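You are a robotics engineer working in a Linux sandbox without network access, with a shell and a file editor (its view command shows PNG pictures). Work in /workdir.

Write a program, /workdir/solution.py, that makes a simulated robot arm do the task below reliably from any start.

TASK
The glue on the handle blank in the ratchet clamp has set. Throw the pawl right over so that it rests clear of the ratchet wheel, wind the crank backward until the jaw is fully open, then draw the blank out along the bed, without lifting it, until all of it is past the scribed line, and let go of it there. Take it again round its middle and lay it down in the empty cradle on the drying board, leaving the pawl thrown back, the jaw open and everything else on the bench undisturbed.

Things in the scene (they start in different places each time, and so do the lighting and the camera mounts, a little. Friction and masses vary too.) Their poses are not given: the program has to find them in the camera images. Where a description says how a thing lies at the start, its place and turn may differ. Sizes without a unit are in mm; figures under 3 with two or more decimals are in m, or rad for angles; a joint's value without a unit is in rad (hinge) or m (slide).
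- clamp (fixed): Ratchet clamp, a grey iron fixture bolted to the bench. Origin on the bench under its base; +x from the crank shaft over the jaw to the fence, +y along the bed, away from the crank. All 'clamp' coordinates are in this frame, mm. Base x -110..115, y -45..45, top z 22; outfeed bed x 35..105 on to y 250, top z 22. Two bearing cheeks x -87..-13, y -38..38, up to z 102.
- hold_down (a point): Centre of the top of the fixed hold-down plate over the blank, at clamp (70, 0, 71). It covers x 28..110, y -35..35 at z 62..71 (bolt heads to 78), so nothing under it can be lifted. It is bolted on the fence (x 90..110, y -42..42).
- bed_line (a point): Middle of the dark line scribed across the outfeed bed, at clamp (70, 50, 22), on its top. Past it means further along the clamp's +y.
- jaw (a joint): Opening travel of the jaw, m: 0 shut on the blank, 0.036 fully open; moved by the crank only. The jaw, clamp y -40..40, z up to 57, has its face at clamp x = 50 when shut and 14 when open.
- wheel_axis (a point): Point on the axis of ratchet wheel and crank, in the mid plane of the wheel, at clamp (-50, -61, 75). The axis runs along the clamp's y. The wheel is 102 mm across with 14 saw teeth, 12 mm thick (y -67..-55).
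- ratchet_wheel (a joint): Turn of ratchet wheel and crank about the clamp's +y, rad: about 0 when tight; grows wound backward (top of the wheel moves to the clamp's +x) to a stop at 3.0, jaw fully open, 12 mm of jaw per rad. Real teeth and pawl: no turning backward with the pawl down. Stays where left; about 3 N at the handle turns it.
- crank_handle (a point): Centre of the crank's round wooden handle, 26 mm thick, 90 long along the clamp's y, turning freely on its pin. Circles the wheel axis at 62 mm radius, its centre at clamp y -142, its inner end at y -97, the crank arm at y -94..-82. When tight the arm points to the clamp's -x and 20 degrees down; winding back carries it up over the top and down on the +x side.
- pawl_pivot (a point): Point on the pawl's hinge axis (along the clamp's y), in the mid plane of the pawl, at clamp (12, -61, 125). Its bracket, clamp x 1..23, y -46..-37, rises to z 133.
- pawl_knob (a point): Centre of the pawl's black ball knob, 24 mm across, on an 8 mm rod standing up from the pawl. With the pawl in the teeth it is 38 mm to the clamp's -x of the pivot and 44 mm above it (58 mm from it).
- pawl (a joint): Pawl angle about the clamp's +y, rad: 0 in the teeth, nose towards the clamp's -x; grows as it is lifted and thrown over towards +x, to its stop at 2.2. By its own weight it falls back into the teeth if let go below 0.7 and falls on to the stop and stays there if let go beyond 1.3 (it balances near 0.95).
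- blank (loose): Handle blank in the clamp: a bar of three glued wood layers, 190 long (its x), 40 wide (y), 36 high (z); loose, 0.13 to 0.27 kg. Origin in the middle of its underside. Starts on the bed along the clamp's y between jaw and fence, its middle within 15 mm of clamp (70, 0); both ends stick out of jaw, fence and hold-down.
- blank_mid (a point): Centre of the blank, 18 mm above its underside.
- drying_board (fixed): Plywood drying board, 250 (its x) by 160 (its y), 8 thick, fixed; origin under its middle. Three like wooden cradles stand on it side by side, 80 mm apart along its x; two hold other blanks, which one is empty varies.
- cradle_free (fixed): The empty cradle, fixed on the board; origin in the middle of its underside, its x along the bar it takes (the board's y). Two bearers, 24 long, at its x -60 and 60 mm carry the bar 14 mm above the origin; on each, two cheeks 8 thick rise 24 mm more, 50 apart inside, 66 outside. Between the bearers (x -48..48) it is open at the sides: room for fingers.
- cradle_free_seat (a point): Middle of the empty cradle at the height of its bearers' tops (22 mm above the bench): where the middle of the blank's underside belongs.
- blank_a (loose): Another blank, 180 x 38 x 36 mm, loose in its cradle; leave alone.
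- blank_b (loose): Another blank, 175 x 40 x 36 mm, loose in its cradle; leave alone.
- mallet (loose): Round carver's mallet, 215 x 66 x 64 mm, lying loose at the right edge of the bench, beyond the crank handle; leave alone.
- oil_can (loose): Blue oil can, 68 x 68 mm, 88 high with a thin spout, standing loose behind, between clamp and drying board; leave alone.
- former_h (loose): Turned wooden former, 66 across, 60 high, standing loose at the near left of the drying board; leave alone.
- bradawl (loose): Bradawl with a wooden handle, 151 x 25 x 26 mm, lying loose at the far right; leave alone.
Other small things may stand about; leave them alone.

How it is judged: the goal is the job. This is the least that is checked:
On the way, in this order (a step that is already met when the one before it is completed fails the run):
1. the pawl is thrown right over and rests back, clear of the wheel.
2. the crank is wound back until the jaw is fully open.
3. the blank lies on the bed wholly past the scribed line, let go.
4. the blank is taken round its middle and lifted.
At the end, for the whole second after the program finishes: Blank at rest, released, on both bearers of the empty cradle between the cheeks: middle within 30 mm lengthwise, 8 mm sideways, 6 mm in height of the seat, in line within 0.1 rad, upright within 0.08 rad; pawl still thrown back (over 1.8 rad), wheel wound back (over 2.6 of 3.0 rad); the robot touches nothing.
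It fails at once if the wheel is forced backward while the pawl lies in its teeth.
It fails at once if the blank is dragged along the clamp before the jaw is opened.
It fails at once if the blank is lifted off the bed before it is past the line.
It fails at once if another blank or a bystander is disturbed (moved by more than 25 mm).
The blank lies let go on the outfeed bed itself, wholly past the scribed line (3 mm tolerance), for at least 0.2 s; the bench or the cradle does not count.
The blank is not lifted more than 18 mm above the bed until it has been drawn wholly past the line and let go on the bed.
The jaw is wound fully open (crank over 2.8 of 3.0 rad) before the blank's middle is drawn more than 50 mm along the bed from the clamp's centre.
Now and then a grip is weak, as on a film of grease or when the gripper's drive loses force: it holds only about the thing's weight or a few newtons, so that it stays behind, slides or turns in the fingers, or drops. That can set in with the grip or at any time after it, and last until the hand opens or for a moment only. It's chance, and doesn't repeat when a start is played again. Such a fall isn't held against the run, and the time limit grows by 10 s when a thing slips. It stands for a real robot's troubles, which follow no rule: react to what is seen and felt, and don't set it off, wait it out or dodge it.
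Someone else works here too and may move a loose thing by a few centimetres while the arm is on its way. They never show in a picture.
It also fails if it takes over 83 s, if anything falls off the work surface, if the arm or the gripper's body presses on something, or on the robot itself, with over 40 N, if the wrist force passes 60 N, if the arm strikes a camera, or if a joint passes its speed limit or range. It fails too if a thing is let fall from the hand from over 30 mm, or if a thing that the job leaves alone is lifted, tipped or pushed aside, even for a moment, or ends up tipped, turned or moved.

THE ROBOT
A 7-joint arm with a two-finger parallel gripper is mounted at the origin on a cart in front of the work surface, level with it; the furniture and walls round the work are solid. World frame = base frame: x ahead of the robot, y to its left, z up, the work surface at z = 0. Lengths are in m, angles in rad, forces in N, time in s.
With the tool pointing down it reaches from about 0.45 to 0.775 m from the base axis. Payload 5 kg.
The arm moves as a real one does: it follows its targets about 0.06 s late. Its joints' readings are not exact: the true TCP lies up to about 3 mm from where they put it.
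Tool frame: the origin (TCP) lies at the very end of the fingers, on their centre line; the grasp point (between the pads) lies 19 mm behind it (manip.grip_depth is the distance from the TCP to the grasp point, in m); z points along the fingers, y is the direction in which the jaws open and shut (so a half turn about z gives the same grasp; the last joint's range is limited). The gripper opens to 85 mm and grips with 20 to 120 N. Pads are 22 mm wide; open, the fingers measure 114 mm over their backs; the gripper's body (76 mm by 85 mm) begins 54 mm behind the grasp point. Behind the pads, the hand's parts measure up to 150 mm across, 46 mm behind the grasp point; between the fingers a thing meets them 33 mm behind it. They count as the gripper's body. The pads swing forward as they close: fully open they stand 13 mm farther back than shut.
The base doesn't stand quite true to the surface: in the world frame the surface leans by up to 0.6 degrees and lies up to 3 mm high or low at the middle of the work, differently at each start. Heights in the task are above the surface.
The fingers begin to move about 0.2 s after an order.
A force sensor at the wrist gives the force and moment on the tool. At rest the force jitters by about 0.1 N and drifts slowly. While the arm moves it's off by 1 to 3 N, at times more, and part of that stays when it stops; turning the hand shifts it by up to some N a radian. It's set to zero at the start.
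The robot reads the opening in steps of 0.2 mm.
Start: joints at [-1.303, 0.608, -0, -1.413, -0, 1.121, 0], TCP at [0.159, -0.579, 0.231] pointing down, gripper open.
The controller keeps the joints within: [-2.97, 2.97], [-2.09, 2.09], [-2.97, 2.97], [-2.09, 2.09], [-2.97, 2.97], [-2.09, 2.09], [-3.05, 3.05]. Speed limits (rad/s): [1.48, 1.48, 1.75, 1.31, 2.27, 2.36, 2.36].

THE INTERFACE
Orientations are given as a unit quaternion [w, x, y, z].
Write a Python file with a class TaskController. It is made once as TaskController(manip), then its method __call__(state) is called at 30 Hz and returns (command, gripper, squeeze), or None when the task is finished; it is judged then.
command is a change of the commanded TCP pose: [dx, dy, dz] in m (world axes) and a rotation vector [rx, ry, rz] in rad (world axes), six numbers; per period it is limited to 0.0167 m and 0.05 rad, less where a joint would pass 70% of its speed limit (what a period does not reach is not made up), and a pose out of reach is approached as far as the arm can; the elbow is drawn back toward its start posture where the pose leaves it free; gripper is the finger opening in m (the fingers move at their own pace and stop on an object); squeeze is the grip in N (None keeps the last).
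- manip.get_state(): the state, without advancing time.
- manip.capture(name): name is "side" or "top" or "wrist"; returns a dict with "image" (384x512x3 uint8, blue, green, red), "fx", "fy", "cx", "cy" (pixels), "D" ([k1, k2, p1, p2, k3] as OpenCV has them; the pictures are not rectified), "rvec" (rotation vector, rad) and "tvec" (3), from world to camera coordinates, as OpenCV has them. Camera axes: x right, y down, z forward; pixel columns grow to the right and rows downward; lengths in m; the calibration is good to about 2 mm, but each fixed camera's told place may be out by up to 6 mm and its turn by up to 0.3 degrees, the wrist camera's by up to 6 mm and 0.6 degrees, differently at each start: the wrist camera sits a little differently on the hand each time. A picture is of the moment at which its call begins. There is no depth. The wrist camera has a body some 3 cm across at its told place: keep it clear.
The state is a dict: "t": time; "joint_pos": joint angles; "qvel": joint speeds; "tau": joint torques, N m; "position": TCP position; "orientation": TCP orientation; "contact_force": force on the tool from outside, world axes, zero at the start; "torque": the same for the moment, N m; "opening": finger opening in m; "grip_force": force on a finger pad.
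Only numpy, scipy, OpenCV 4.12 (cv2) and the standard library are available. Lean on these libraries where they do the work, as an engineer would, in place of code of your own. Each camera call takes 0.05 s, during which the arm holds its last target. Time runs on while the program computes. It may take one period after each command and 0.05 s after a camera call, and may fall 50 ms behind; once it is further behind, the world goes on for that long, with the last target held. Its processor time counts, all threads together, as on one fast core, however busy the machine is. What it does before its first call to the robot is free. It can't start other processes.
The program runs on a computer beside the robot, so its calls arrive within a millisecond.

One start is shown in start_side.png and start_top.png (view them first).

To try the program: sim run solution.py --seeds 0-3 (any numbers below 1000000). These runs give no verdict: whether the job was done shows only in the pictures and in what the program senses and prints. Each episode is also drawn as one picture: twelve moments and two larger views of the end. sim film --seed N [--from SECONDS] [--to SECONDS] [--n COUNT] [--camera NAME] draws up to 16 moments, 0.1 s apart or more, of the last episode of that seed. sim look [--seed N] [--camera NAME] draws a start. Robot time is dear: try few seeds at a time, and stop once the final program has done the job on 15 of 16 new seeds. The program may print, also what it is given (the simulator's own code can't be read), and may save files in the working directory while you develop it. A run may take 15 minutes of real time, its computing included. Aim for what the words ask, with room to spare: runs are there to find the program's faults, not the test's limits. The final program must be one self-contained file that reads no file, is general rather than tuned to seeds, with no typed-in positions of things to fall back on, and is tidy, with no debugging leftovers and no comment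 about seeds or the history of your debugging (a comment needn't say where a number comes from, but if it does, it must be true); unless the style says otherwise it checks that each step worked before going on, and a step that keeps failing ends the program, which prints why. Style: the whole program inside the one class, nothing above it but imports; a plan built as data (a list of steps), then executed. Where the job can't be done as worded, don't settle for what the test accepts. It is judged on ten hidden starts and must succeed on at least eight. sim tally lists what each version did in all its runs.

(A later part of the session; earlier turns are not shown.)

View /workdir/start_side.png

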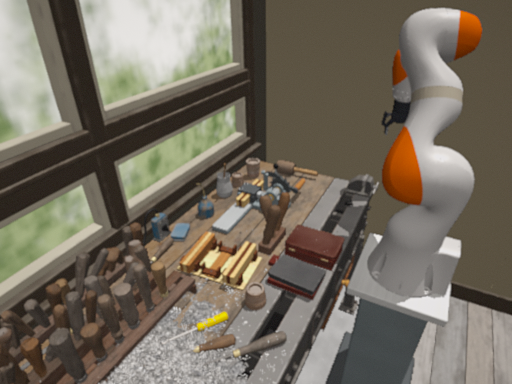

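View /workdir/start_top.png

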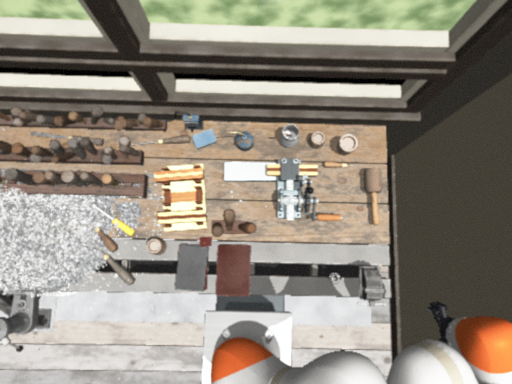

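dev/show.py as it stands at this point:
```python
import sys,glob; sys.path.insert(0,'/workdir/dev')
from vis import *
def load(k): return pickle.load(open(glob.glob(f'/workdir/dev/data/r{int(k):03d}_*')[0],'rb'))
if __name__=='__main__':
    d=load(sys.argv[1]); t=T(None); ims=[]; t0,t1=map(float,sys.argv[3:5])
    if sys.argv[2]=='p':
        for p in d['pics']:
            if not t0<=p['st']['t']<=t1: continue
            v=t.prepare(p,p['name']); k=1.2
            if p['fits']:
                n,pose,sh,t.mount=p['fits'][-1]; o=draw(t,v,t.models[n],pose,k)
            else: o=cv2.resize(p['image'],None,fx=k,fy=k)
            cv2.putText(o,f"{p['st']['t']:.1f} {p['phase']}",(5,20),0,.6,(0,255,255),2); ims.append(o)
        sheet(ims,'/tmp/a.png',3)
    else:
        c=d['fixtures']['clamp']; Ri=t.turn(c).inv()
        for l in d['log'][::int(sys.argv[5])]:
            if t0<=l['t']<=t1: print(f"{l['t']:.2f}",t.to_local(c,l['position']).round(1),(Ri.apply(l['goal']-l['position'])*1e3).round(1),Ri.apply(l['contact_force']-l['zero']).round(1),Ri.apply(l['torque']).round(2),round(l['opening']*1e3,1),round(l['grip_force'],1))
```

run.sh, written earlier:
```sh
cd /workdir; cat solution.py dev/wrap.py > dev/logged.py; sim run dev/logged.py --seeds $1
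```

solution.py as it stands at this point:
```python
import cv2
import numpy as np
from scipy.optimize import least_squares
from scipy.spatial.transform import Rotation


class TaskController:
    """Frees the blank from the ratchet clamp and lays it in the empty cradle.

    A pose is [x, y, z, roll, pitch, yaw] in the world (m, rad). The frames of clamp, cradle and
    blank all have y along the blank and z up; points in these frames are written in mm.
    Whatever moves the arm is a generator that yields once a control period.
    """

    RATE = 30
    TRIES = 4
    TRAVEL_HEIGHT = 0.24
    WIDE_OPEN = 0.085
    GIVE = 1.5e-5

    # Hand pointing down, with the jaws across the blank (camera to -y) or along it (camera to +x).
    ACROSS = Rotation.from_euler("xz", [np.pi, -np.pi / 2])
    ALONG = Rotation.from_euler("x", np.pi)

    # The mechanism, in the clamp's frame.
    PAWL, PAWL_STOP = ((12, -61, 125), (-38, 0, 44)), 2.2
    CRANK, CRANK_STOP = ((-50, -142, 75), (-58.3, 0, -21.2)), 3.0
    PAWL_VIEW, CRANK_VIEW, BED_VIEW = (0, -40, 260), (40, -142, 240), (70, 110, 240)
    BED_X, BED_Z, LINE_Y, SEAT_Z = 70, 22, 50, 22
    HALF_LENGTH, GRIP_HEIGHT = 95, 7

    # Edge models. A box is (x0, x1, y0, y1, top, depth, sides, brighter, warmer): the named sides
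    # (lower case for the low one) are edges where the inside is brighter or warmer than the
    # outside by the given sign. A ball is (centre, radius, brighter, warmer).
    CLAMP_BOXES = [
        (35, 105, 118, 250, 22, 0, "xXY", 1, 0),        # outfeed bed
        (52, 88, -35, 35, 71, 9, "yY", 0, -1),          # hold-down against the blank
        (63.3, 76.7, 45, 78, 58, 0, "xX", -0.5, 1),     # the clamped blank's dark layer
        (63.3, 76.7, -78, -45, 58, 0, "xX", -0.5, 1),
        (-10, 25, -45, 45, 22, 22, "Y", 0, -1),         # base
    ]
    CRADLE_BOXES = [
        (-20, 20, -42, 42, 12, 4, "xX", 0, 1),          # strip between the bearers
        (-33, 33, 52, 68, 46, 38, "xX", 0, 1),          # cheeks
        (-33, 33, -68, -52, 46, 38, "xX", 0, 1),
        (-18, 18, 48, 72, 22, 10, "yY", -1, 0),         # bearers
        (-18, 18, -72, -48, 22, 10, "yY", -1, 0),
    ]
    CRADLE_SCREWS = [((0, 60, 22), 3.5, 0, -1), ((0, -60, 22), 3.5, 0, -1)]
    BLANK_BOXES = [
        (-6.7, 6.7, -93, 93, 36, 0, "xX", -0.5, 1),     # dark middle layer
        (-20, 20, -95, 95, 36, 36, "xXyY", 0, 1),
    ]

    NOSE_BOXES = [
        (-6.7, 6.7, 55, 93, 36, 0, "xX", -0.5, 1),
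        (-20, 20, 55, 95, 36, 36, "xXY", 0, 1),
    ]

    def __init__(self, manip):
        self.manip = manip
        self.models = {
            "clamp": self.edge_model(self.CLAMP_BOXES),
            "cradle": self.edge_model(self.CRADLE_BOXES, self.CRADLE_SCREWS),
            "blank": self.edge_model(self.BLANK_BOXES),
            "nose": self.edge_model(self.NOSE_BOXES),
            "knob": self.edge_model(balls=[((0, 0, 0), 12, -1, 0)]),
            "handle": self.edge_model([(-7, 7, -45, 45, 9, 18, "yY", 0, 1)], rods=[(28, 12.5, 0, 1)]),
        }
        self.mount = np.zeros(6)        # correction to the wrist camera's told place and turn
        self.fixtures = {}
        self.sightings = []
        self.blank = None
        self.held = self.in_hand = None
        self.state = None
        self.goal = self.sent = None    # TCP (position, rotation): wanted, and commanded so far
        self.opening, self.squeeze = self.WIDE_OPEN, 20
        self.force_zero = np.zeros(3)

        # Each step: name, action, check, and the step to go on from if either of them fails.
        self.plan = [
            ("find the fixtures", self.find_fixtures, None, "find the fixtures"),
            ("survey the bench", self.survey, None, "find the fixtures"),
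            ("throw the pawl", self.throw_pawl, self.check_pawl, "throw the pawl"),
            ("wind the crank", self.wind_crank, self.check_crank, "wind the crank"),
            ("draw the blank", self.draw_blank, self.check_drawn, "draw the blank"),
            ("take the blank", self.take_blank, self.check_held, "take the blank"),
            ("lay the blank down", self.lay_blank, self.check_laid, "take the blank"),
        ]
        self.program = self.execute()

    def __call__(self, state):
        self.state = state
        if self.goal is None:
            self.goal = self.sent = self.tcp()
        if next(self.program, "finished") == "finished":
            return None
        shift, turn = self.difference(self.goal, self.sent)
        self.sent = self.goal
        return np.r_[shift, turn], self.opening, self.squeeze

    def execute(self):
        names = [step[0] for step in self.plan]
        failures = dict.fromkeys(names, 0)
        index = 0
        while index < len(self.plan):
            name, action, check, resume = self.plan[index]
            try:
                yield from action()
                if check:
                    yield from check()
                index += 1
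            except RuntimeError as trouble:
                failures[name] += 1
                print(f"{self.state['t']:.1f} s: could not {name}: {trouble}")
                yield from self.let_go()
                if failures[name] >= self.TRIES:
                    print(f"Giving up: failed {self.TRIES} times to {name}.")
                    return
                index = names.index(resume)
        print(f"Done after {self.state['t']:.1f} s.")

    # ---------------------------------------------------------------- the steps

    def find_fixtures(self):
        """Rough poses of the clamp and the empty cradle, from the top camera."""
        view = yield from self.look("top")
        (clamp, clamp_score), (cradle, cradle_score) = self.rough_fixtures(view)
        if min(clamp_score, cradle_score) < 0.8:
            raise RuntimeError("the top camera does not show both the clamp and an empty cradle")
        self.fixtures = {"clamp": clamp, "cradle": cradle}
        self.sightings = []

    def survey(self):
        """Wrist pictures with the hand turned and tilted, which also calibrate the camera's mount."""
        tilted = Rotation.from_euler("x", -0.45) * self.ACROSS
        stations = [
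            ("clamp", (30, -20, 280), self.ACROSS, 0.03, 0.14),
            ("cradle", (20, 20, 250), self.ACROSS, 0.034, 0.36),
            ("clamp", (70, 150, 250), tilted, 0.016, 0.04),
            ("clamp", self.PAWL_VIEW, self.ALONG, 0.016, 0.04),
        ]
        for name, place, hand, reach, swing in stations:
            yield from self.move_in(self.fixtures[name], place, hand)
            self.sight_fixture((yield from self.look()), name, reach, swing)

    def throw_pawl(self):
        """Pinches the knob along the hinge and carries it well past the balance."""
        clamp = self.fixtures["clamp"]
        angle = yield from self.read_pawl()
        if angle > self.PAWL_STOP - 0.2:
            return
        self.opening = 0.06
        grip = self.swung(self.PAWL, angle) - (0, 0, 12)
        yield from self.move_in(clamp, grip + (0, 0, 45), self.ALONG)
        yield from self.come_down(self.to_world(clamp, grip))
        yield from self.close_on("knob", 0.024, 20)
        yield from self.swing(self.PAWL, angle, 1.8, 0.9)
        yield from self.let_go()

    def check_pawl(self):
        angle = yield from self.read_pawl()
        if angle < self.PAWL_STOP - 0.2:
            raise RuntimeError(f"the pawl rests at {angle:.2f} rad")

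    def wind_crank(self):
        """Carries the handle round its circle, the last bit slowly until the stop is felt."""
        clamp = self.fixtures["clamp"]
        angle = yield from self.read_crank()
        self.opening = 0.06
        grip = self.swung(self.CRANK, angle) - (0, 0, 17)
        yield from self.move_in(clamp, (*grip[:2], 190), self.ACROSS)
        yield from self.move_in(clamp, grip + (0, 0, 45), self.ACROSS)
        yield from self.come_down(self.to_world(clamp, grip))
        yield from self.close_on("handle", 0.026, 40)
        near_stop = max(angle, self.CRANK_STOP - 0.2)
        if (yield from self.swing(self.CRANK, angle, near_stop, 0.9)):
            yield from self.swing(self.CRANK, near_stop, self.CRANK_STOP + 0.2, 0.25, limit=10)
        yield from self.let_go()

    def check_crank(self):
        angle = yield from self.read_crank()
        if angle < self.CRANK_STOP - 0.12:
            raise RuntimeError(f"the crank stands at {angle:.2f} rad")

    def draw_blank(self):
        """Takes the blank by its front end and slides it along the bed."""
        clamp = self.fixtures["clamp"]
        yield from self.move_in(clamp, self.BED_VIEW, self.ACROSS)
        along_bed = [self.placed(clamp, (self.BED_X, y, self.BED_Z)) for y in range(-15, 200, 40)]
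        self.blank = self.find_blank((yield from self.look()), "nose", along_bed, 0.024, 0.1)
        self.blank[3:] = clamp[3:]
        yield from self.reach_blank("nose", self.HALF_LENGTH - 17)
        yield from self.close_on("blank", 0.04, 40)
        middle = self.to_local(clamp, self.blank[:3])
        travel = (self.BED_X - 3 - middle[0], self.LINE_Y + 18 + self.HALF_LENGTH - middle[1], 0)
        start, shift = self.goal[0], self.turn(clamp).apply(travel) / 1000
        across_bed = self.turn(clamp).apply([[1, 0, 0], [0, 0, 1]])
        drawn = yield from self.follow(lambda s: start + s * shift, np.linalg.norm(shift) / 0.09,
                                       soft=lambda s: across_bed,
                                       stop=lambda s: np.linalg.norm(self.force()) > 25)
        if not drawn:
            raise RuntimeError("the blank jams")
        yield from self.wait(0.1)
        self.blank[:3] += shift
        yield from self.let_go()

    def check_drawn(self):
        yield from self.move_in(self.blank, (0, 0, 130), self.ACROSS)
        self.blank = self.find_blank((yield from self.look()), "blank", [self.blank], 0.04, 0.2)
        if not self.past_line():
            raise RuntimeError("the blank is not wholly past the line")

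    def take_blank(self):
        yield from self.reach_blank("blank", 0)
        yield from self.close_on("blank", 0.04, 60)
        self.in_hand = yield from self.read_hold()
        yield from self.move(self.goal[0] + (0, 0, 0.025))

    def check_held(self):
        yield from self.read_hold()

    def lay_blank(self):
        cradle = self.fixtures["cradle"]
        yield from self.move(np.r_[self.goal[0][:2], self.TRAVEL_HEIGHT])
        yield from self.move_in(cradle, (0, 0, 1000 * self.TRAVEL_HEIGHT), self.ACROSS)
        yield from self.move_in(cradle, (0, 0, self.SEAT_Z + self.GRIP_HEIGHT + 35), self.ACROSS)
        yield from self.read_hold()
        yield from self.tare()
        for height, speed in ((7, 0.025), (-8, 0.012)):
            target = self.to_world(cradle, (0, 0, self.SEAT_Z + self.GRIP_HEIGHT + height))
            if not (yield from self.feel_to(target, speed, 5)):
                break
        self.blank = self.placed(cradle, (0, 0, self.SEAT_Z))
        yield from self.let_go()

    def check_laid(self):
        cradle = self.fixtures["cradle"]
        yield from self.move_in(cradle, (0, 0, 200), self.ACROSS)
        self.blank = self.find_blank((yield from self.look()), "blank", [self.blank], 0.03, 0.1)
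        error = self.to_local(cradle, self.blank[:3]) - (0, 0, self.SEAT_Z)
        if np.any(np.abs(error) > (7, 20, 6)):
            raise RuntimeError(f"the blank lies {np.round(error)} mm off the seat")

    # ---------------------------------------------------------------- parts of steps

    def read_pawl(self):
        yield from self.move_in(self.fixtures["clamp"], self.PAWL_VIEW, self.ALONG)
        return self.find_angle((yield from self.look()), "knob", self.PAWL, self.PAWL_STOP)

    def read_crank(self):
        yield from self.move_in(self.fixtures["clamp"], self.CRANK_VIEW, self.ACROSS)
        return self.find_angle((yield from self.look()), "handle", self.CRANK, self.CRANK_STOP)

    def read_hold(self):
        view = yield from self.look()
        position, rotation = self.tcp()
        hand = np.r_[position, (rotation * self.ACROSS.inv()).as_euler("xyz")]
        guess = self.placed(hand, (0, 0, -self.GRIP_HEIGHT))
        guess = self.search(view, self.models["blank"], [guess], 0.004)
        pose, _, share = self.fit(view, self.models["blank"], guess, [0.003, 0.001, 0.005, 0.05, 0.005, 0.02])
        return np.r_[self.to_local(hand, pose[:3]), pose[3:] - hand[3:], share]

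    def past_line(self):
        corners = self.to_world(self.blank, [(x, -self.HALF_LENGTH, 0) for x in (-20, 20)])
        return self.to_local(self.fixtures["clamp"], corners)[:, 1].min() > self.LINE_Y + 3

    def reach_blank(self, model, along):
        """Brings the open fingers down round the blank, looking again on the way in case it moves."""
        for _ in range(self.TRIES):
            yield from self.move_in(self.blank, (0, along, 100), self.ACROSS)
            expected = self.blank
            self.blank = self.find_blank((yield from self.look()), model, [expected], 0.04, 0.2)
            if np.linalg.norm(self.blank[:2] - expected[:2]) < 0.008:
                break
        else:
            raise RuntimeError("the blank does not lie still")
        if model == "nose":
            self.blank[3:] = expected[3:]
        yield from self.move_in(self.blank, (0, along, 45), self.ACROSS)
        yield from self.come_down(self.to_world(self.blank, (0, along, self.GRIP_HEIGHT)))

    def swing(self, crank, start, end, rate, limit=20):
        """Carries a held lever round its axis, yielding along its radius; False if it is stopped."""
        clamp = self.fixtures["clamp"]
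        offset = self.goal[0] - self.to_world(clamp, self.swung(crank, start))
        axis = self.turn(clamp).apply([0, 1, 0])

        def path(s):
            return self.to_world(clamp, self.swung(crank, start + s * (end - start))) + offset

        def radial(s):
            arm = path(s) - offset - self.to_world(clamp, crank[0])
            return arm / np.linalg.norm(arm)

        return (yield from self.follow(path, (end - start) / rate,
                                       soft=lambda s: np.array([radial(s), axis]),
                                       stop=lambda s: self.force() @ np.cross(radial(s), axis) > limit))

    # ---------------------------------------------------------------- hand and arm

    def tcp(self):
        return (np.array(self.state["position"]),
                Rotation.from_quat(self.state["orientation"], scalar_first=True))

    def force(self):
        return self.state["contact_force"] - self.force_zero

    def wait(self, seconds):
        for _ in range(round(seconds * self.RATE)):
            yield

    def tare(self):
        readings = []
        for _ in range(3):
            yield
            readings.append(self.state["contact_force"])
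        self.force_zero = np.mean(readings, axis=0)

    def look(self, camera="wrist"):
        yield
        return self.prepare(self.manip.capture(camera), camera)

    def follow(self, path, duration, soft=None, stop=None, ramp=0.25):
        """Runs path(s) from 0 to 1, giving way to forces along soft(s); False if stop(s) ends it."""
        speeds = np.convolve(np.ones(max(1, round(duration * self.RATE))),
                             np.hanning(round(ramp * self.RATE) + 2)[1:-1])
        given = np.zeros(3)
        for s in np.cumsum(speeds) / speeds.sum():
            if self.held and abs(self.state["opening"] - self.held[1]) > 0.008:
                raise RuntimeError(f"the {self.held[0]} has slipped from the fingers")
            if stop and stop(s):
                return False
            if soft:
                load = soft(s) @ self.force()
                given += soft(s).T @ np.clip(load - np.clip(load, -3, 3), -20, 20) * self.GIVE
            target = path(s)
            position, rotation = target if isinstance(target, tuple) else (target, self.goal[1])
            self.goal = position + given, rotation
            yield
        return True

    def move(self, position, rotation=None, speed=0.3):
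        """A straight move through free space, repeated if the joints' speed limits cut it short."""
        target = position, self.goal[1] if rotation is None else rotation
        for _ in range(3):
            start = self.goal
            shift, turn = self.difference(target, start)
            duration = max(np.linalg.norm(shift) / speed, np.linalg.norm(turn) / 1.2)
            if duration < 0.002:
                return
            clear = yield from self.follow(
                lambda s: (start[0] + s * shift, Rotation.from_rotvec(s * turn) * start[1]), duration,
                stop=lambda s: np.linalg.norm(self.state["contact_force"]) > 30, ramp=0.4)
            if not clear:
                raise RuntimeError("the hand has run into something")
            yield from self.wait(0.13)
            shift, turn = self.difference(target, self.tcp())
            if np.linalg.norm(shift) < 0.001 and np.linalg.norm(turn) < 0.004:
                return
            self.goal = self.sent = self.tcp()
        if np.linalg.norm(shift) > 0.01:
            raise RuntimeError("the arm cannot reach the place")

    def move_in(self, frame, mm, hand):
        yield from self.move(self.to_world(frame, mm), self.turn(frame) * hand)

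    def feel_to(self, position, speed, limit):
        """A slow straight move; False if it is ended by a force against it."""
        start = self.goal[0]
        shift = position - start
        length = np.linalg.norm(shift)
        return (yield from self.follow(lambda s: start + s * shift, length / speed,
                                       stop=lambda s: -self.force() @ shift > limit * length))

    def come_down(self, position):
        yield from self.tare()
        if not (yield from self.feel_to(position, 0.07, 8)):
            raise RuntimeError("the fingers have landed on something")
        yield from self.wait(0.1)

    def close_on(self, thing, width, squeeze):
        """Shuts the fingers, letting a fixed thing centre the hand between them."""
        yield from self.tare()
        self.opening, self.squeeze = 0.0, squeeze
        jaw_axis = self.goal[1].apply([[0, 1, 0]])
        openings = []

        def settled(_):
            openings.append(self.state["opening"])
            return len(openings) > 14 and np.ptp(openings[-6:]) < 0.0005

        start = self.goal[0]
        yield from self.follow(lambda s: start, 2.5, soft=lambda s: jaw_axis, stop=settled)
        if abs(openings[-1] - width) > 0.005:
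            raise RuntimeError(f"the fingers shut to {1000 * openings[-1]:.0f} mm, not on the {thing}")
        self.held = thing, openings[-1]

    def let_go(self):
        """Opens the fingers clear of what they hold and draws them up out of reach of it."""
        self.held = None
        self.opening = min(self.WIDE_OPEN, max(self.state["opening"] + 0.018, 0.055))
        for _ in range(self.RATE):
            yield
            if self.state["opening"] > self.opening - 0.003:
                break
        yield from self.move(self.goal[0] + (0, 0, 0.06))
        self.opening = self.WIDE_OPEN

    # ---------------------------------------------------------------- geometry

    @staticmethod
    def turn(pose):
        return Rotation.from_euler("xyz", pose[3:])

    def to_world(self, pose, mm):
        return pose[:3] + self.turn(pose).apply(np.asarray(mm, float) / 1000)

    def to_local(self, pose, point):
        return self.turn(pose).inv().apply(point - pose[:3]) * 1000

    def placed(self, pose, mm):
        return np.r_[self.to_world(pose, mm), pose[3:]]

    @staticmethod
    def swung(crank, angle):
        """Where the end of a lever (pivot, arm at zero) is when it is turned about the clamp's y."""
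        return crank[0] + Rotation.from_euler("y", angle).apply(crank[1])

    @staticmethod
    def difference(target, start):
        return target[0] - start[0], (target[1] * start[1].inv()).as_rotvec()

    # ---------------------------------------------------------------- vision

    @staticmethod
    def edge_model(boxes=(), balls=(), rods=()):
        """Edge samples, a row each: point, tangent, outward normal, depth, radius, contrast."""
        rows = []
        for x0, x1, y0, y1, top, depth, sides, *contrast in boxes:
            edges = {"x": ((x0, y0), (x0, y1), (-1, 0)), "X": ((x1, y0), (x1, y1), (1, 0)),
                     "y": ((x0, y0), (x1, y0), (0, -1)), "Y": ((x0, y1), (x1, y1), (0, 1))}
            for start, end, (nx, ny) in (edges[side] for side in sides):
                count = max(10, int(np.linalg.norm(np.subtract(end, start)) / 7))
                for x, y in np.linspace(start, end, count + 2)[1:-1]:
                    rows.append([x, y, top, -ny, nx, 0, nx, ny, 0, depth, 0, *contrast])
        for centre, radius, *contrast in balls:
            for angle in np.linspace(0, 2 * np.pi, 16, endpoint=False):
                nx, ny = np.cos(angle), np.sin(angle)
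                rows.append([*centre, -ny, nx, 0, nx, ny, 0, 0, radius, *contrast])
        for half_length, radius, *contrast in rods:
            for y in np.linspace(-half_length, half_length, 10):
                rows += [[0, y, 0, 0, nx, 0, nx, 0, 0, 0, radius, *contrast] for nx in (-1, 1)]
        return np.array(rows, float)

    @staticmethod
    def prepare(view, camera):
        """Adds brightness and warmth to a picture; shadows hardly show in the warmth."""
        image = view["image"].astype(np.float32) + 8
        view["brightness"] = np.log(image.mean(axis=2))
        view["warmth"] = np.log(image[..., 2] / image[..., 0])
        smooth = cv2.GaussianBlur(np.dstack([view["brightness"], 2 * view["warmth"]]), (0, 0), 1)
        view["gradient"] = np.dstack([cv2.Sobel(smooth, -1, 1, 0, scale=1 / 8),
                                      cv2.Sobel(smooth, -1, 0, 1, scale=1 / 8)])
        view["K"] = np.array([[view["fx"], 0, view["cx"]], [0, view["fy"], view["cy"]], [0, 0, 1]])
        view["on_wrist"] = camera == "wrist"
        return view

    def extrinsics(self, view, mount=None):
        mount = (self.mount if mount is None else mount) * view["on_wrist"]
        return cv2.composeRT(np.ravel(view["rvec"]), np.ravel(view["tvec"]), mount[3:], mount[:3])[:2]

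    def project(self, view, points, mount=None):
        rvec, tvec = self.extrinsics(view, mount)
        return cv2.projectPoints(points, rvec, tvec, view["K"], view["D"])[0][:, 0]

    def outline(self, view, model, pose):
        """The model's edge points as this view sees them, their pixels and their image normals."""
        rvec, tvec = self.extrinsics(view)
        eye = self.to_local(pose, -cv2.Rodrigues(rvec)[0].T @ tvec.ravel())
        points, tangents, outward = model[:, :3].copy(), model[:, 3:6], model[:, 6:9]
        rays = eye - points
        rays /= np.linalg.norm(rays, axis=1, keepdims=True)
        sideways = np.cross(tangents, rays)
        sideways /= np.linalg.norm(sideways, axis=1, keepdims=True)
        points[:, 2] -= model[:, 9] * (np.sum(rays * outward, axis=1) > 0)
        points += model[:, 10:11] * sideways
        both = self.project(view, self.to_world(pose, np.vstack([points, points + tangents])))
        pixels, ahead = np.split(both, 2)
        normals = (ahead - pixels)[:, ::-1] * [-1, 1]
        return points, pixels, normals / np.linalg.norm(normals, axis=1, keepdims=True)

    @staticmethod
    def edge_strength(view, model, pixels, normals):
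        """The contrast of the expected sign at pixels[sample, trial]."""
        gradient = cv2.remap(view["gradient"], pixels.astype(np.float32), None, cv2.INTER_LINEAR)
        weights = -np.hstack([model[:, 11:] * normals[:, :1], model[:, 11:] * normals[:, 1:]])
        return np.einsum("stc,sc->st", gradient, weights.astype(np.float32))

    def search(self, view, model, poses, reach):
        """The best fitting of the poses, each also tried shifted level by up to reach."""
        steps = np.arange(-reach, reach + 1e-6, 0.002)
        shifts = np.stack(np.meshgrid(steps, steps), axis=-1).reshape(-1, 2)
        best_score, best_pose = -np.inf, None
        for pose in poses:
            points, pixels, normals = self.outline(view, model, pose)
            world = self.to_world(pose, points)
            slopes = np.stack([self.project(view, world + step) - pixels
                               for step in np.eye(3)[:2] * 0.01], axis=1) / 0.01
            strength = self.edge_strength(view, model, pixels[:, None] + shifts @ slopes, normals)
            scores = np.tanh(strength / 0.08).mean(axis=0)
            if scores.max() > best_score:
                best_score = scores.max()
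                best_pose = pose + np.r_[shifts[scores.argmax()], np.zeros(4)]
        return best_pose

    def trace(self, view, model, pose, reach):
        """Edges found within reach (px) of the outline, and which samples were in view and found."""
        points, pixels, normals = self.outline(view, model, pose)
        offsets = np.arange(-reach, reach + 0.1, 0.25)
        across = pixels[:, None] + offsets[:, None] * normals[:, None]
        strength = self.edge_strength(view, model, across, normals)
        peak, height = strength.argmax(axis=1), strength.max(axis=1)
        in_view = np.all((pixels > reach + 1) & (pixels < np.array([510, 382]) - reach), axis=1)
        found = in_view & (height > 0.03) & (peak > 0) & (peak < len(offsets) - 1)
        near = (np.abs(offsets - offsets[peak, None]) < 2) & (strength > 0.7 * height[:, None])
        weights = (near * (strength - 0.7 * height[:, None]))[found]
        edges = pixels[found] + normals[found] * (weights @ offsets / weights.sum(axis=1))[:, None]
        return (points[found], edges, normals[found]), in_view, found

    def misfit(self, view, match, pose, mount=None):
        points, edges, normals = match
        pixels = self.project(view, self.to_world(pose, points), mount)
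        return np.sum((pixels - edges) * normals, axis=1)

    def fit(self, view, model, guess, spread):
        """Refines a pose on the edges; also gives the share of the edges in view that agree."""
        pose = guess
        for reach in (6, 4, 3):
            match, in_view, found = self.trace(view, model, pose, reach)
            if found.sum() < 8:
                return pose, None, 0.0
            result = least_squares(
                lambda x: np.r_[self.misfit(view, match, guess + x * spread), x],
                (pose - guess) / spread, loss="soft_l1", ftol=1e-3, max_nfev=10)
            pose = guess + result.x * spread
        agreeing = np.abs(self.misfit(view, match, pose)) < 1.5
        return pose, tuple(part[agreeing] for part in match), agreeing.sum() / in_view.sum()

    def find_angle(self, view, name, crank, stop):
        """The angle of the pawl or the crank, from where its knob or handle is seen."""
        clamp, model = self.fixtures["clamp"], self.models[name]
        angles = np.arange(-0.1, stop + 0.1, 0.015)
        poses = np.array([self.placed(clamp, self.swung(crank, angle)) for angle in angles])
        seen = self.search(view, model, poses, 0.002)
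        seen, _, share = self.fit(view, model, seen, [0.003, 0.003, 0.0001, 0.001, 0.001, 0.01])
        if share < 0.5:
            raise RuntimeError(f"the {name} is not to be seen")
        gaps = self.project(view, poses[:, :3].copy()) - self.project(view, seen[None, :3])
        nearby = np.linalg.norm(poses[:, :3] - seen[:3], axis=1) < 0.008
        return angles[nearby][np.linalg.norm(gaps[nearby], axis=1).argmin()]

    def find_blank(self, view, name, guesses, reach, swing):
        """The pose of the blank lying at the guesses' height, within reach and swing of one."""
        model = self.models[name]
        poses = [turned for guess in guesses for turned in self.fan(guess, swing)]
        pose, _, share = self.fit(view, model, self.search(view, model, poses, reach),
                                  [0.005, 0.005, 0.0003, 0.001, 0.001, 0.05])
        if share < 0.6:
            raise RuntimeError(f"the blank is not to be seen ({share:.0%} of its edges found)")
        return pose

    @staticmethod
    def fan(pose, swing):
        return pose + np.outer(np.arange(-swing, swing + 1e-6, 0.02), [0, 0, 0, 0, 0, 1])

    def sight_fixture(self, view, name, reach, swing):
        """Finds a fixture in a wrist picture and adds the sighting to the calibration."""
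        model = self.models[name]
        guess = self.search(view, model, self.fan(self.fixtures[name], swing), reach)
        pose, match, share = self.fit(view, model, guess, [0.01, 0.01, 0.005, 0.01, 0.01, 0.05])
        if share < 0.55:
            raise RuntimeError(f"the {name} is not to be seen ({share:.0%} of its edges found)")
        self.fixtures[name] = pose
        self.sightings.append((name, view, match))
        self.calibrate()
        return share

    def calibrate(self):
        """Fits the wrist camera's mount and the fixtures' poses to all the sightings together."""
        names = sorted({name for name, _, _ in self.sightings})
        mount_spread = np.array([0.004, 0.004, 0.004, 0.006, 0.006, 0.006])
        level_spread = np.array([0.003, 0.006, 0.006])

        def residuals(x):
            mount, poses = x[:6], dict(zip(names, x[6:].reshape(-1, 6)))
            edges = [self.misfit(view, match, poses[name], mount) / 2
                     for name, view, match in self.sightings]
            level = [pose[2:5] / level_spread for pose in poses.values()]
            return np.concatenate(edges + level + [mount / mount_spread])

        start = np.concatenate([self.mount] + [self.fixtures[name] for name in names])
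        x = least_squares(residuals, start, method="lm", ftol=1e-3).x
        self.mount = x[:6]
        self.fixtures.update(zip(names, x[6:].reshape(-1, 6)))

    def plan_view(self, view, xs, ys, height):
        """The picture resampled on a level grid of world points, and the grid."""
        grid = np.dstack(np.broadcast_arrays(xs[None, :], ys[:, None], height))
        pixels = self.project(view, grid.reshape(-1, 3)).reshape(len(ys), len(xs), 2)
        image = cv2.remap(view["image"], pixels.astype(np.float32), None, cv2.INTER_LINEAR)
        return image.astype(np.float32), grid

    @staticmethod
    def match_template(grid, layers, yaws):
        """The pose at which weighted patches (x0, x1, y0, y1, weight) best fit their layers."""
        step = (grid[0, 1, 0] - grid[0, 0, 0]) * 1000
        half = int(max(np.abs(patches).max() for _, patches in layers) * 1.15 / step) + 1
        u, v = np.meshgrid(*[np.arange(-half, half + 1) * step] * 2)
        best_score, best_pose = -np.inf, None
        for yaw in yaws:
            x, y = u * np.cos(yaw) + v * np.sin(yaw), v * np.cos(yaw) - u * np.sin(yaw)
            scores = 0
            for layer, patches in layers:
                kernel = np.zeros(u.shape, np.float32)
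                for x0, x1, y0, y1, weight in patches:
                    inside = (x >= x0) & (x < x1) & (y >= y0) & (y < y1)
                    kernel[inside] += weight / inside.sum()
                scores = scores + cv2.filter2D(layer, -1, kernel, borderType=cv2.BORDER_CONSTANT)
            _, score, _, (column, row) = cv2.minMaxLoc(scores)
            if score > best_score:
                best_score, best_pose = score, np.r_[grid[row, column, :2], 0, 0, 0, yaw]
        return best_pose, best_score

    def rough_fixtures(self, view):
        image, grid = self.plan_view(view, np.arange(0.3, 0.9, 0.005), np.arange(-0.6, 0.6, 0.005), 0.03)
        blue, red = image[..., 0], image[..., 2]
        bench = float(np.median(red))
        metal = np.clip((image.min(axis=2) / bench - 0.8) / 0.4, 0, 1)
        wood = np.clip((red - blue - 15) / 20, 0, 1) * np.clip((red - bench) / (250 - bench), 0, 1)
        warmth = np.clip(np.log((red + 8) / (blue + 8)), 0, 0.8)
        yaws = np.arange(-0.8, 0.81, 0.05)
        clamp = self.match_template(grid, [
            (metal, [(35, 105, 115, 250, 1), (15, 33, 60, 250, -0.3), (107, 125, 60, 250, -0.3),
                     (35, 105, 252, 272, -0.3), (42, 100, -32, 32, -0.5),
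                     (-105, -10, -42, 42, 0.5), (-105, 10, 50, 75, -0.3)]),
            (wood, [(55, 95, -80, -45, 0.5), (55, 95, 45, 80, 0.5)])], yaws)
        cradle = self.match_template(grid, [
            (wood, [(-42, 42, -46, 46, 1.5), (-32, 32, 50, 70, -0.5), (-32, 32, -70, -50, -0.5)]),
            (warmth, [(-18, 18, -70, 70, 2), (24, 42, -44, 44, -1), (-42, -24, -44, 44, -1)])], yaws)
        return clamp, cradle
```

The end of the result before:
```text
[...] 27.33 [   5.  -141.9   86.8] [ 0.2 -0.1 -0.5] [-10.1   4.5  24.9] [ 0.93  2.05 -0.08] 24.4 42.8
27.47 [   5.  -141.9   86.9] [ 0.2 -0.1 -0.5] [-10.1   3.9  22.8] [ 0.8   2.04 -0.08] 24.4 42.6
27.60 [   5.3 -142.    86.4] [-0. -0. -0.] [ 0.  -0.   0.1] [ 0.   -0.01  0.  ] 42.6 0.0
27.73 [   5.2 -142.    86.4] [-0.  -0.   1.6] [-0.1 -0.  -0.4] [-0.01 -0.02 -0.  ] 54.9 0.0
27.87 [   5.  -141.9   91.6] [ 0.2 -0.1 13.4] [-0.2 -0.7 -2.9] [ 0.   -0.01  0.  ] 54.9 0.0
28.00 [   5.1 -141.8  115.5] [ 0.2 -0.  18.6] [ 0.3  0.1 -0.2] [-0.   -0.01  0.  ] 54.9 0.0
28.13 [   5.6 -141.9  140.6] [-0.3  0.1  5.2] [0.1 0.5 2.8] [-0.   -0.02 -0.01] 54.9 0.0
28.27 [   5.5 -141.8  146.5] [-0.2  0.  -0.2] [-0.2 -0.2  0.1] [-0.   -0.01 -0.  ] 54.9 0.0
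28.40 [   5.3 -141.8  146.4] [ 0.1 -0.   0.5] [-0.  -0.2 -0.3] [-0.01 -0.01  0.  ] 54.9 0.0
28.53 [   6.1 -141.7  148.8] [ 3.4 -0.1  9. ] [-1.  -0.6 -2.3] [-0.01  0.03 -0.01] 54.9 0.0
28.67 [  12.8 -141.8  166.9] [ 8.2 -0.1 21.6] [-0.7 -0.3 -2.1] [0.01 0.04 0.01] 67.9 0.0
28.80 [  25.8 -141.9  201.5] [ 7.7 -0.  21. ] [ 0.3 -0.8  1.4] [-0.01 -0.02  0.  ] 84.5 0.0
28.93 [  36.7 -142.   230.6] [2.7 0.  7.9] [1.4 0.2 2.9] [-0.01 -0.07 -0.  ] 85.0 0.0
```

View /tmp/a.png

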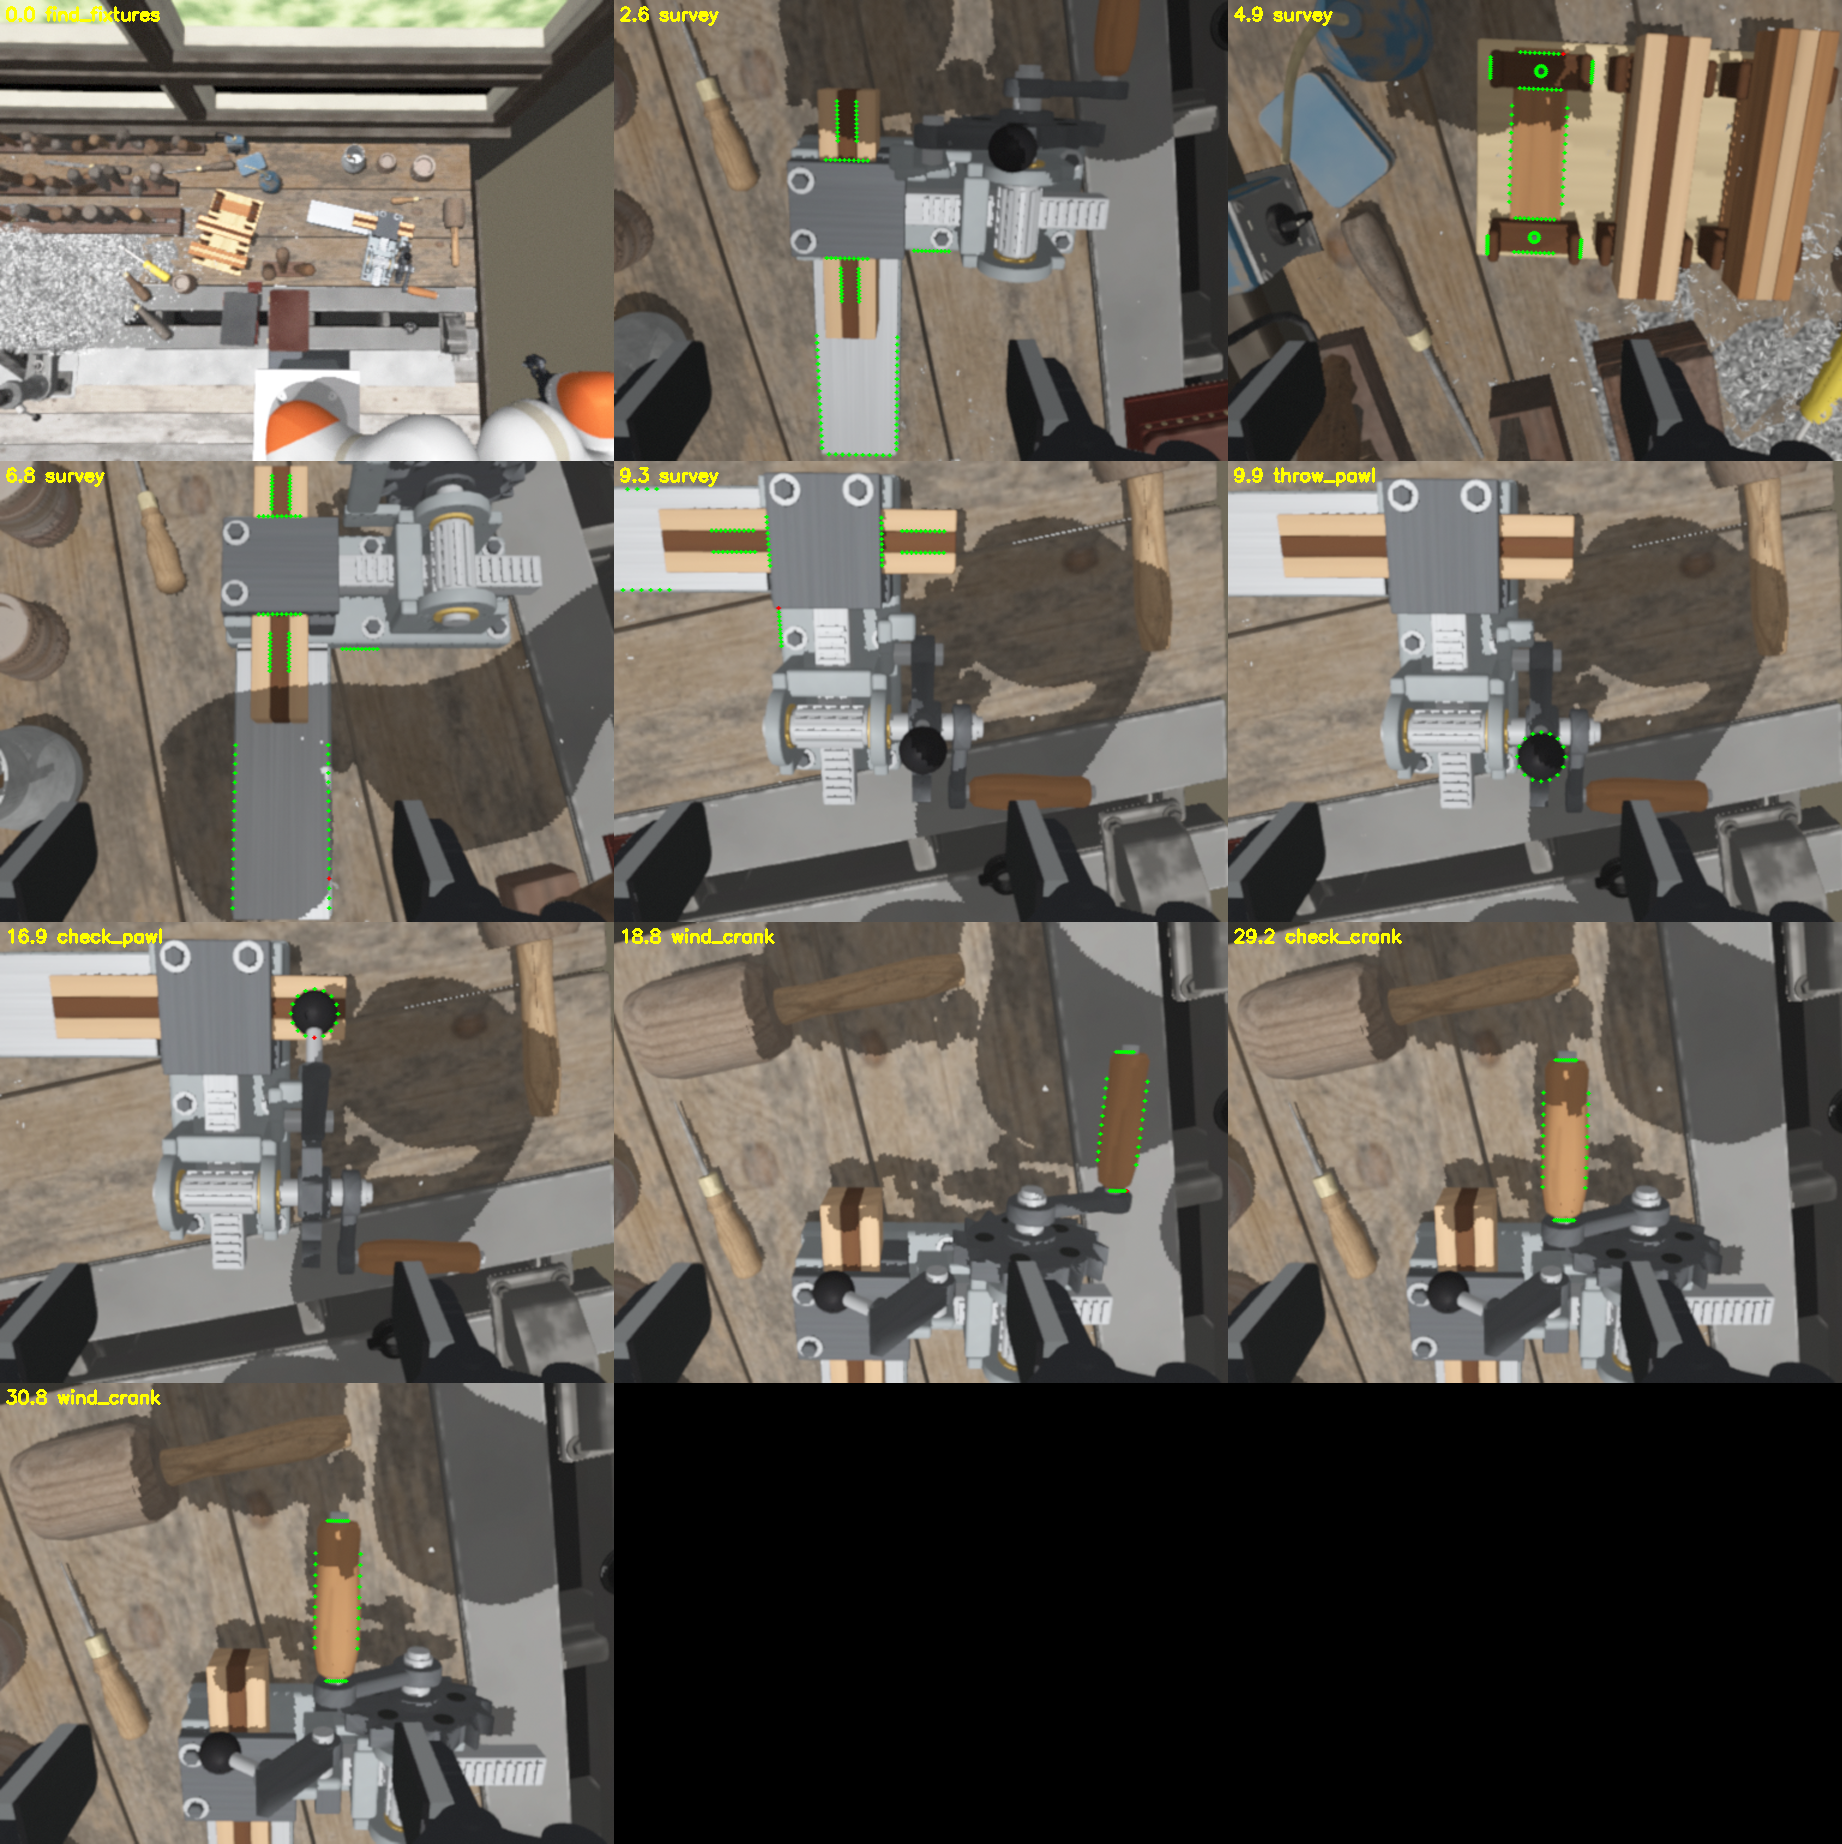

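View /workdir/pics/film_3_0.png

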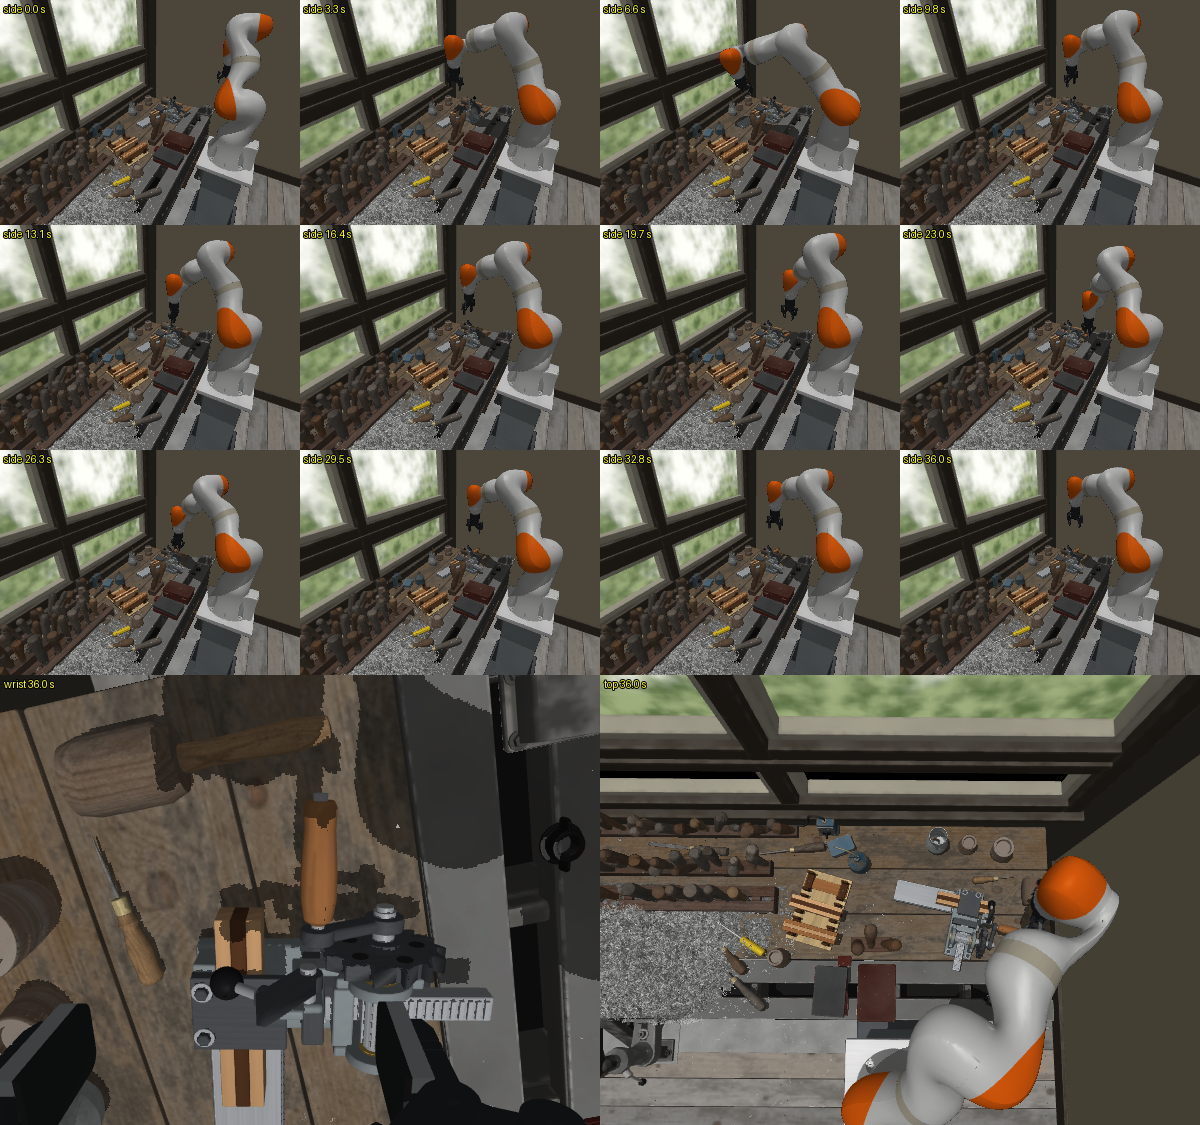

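```bash
cd /workdir; cat > /tmp/c.py <<'E'
import sys; sys.path.insert(0,'dev')
from show import *
d=load(0); t=T(None); t.mount=d['mount']; c=d['fixtures']['clamp']
m=t.edge_model([(-7, 7, -45, 45, 9, 18, "yY", 0, 1)], rods=[(40, 12.5, 0, 1)])
for i,a in ((7,.065),(8,3.0)):
    v=t.prepare(d['pics'][i],'wrist'); p=t.placed(c,t.swung(t.CRANK,a))
    ma,iv,f=t.trace(v,m,p,8); r=-t.misfit(v,ma,p); print(f.all(),r[:10].round(1),r[10:20].round(1),r[20::2].round(1),r[21::2].round(1),sep='\n')
for i in range(1,5):
    v=t.prepare(d['pics'][i],'wrist'); n=d['pics'][i]['fits'][0][0]; p=d['fixtures'][n]; m=t.models[n]
    ma,iv,f=t.trace(v,m,p,4); r=-t.misfit(v,ma,p); key=np.c_[m[f][:,[2,6,7]],np.sign(m[f][:,1])] if n=='cradle' else m[f][:,[2,6,7]]
    print(n,[(tuple(map(int,k)),round(float(np.median(r[(key==k).all(1)])),1)) for k in np.unique(key,axis=0) if (key==k).all(1).sum()>3])
E
python3 /tmp/c.py
```

```text
True
[-3.  -3.  -3.  -2.9 -2.8 -2.5 -1.8 -1.  -0.9 -1.1]
[-4.3 -3.3 -2.1 -1.6 -1.4 -1.3 -1.3 -1.4 -1.6 -1.9]
[-1.  -1.3 -1.5 -0.6  0.1  0.9  0.9  0.2 -1.1 -2.9]
[-1.2 -1.4 -1.4 -0.6  0.2  0.9  1.1  1.1 -0.2 -2.5]
True
[-3.5 -3.9 -4.1 -4.3 -4.3 -4.2 -4.  -3.7 -2.9 -1.4]
[-2.1 -1.8 -1.7 -1.5 -1.4 -1.4 -1.6 -1.9 -2.2 -2.4]
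[-1.4 -1.4 -1.6 -0.5  0.3  1.7  1.4  2.   1.  -1.7]
[-1.6 -1.8 -1.7 -0.7  0.   1.1  1.2  1.3  0.2 -1.6]
clamp [((22, -1, 0), 0.5), ((22, 0, 1), -0.6), ((22, 1, 0), 0.6), ((58, -1, 0), -0.6), ((58, 1, 0), -0.0), ((71, 0, -1), -1.1), ((71, 0, 1), -0.4)]
cradle [((12, -1, 0, -1), -1.1), ((12, -1, 0, 1), -1.1), ((12, 1, 0, -1), -1.1), ((12, 1, 0, 1), -1.1), ((22, 0, -1, -1), 0.9), ((22, 0, -1, 1), -0.7), ((22, 0, 1, -1), -0.6), ((22, 0, 1, 1), -0.0), ((46, -1, 0, -1), -0.7), ((46, -1, 0, 1), -0.7), ((46, 1, 0, -1), -0.6), ((46, 1, 0, 1), -0.7)]
clamp [((22, -1, 0), 0.4), ((22, 0, 1), -1.1), ((22, 1, 0), 0.1), ((58, -1, 0), 0.1), ((58, 1, 0), -0.5), ((71, 0, -1), -1.4), ((71, 0, 1), -0.8)]
clamp [((22, -1, 0), 0.6), ((22, 0, 1), 0.1), ((22, 1, 0), 0.9), ((58, -1, 0), -0.2), ((58, 1, 0), -0.2), ((71, 0, -1), -0.3), ((71, 0, 1), -0.6)]
```

```bash
cd /workdir; python3 - <<'E'
s=open('solution.py').read()
def rep(a,b):
    global s
    assert a in s,a
    s=s.replace(a,b)
rep('''self.edge_model([(-7, 7, -45, 45, 9, 18, "yY", 0, 1)], rods=[(28, 12.5, 0, 1)])''','''self.edge_model(self.HANDLE_ENDS, rods=self.HANDLE_PROFILE)''')
rep('''        for half_length, radius, *contrast in rods:
            for y in np.linspace(-half_length, half_length, 10):
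                rows += [[0, y, 0, 0, nx, 0, nx, 0, 0, 0, radius, *contrast] for nx in (-1, 1)]
''','''        for y, radius in rods:
            rows += [[0, y, 0, 0, nx, 0, nx, 0, 0, 0, radius, 0, 1] for nx in (-1, 1)]
''')
rep('''    NOSE_BOXES''','''    HANDLE_ENDS = [(-4, 4, -43, 44.5, 7, 14, "yY", 0, 1)]
    HANDLE_PROFILE = [(-38, 11.7), (-30, 11.6), (-22, 11.5), (-13, 12.1), (-8, 12.4), (-4, 12.6),
                      (4, 13.2), (9, 13.2), (13, 13.2), (18, 13.2), (22, 13.1), (30, 12.5)]
    NOSE_BOXES''')
rep("(-20, 20, -42, 42, 12, 4,","(-19, 19, -42, 42, 12, 4,")
rep('''            if stop and stop(s):
                return False
''','''            if stop and stop(s):
                self.goal = self.tcp()[0], self.goal[1]
                return False
''')
i=s.index('        self.opening, self.squeeze = 0.0, squeeze'); j=s.index('        if abs(openings[-1] - width)')
s=s[:i]+'''        self.squeeze = 20
        jaw_axis = self.goal[1].apply([[0, 1, 0]])
        start, openings = self.goal[0], []

        def gripping(_):
            openings.append(self.state["opening"])
            self.opening = max(0.0, min(self.opening - 0.001, width + 0.008))
            stalled = len(openings) > 8 and np.ptp(openings[-4:]) < 0.0005
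            return stalled and openings[-1] > self.opening + 0.01

        yield from self.follow(lambda s: start, 1.6, soft=lambda s: jaw_axis, stop=gripping)
        self.opening, self.squeeze = 0.0, squeeze
        yield from self.wait(0.25)
'''+s[j:]
rep("if angle > self.PAWL_STOP - 0.2:","if angle > self.PAWL_STOP - 0.3:")
rep("if angle < self.PAWL_STOP - 0.2:","if angle < self.PAWL_STOP - 0.3:")
open('solution.py','w').write(s)
E
cat > /tmp/c.py <<'E'
import sys; sys.path.insert(0,'dev')
from show import *
d=load(0); t=T(None); t.mount=d['mount']; t.fixtures=d['fixtures']
f=t.fit
def g(*a):
    r=f(*a); print(r[2],t.to_local(t.fixtures['clamp'],r[0][:3])); return r
t.fit=g
for i in (7,8,9): print(t.find_angle(t.prepare(d['pics'][i],'wrist'),'handle',t.CRANK,3))
E
python3 /tmp/c.py; bash dev/run.sh 1
```

```text
1.0 [-109.4609 -142.0847   57.6367]
0.06499999999999997
1.0 [   4.6116 -141.7809  104.75  ]
2.9899999999999998
1.0 [   4.613  -141.9505  104.751 ]
2.9899999999999998
seed 1: ran (52.48 s, 0.72 s of it while the program computed)
  peaks (forces smoothed over 0.04 s; joint_speed as a share of its limit): {'wrist_N': 22.9, 'joint_speed': 0.7}
  printed:
      9.3 mount [-1.349  0.63   2.644 -6.043 -5.608 12.626] {'clamp': array([ 532.797, -200.565,    1.126,    0.922,    1.201,  133.797]), 'cradle': array([606.032, 262.553,  -0.264,   1.203,   1.203, -65.845])} [0.97, 1.0, 0.99, 0.99]
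      9.9 knob -0.04 1.0
      17.0 knob 2.15 0.88
      18.9 handle 0.095 1.0
      29.8 handle 2.99 0.98
      31.3 nose [70.2 -3.  22. ] [ 0.     0.    -0.006] 1.0
      32.3 nose [69.8 -3.  22.1] [ 0.     0.    -0.009] 1.0
      39.0 blank [ 67.1 163.5  22. ] [-0.     0.     0.001] 1.0
      39.8 blank [ 67.1 163.6  22. ] [-0.     0.001  0.001] 1.0
      42.6 hold [-0.059  0.007 -7.38  -0.008  0.003  0.001  0.901]
      43.3 hold [-0.06   0.007 -6.958 -0.01  -0.     0.001  0.914]
      47.0 hold [-0.007 -2.005 -7.562 -0.015  0.001 -0.     0.808]
      51.1 blank [ 0.1 -0.6 22.3] [ 0.     0.001 -0.002] 0.89
    Done after 51.1 s.
    dev/data/r001_98841.pkl find_fixtures@0 survey@0 throw_pawl@9 check_pawl@16 wind_crank@17 check_crank@29 draw_blank@30 check_drawn@38 take_blank@39 check_held@43 lay_blank@43 check_laid@50
seed 1 drawn, picture: /workdir/pics/film_4_1.png
1 run
```

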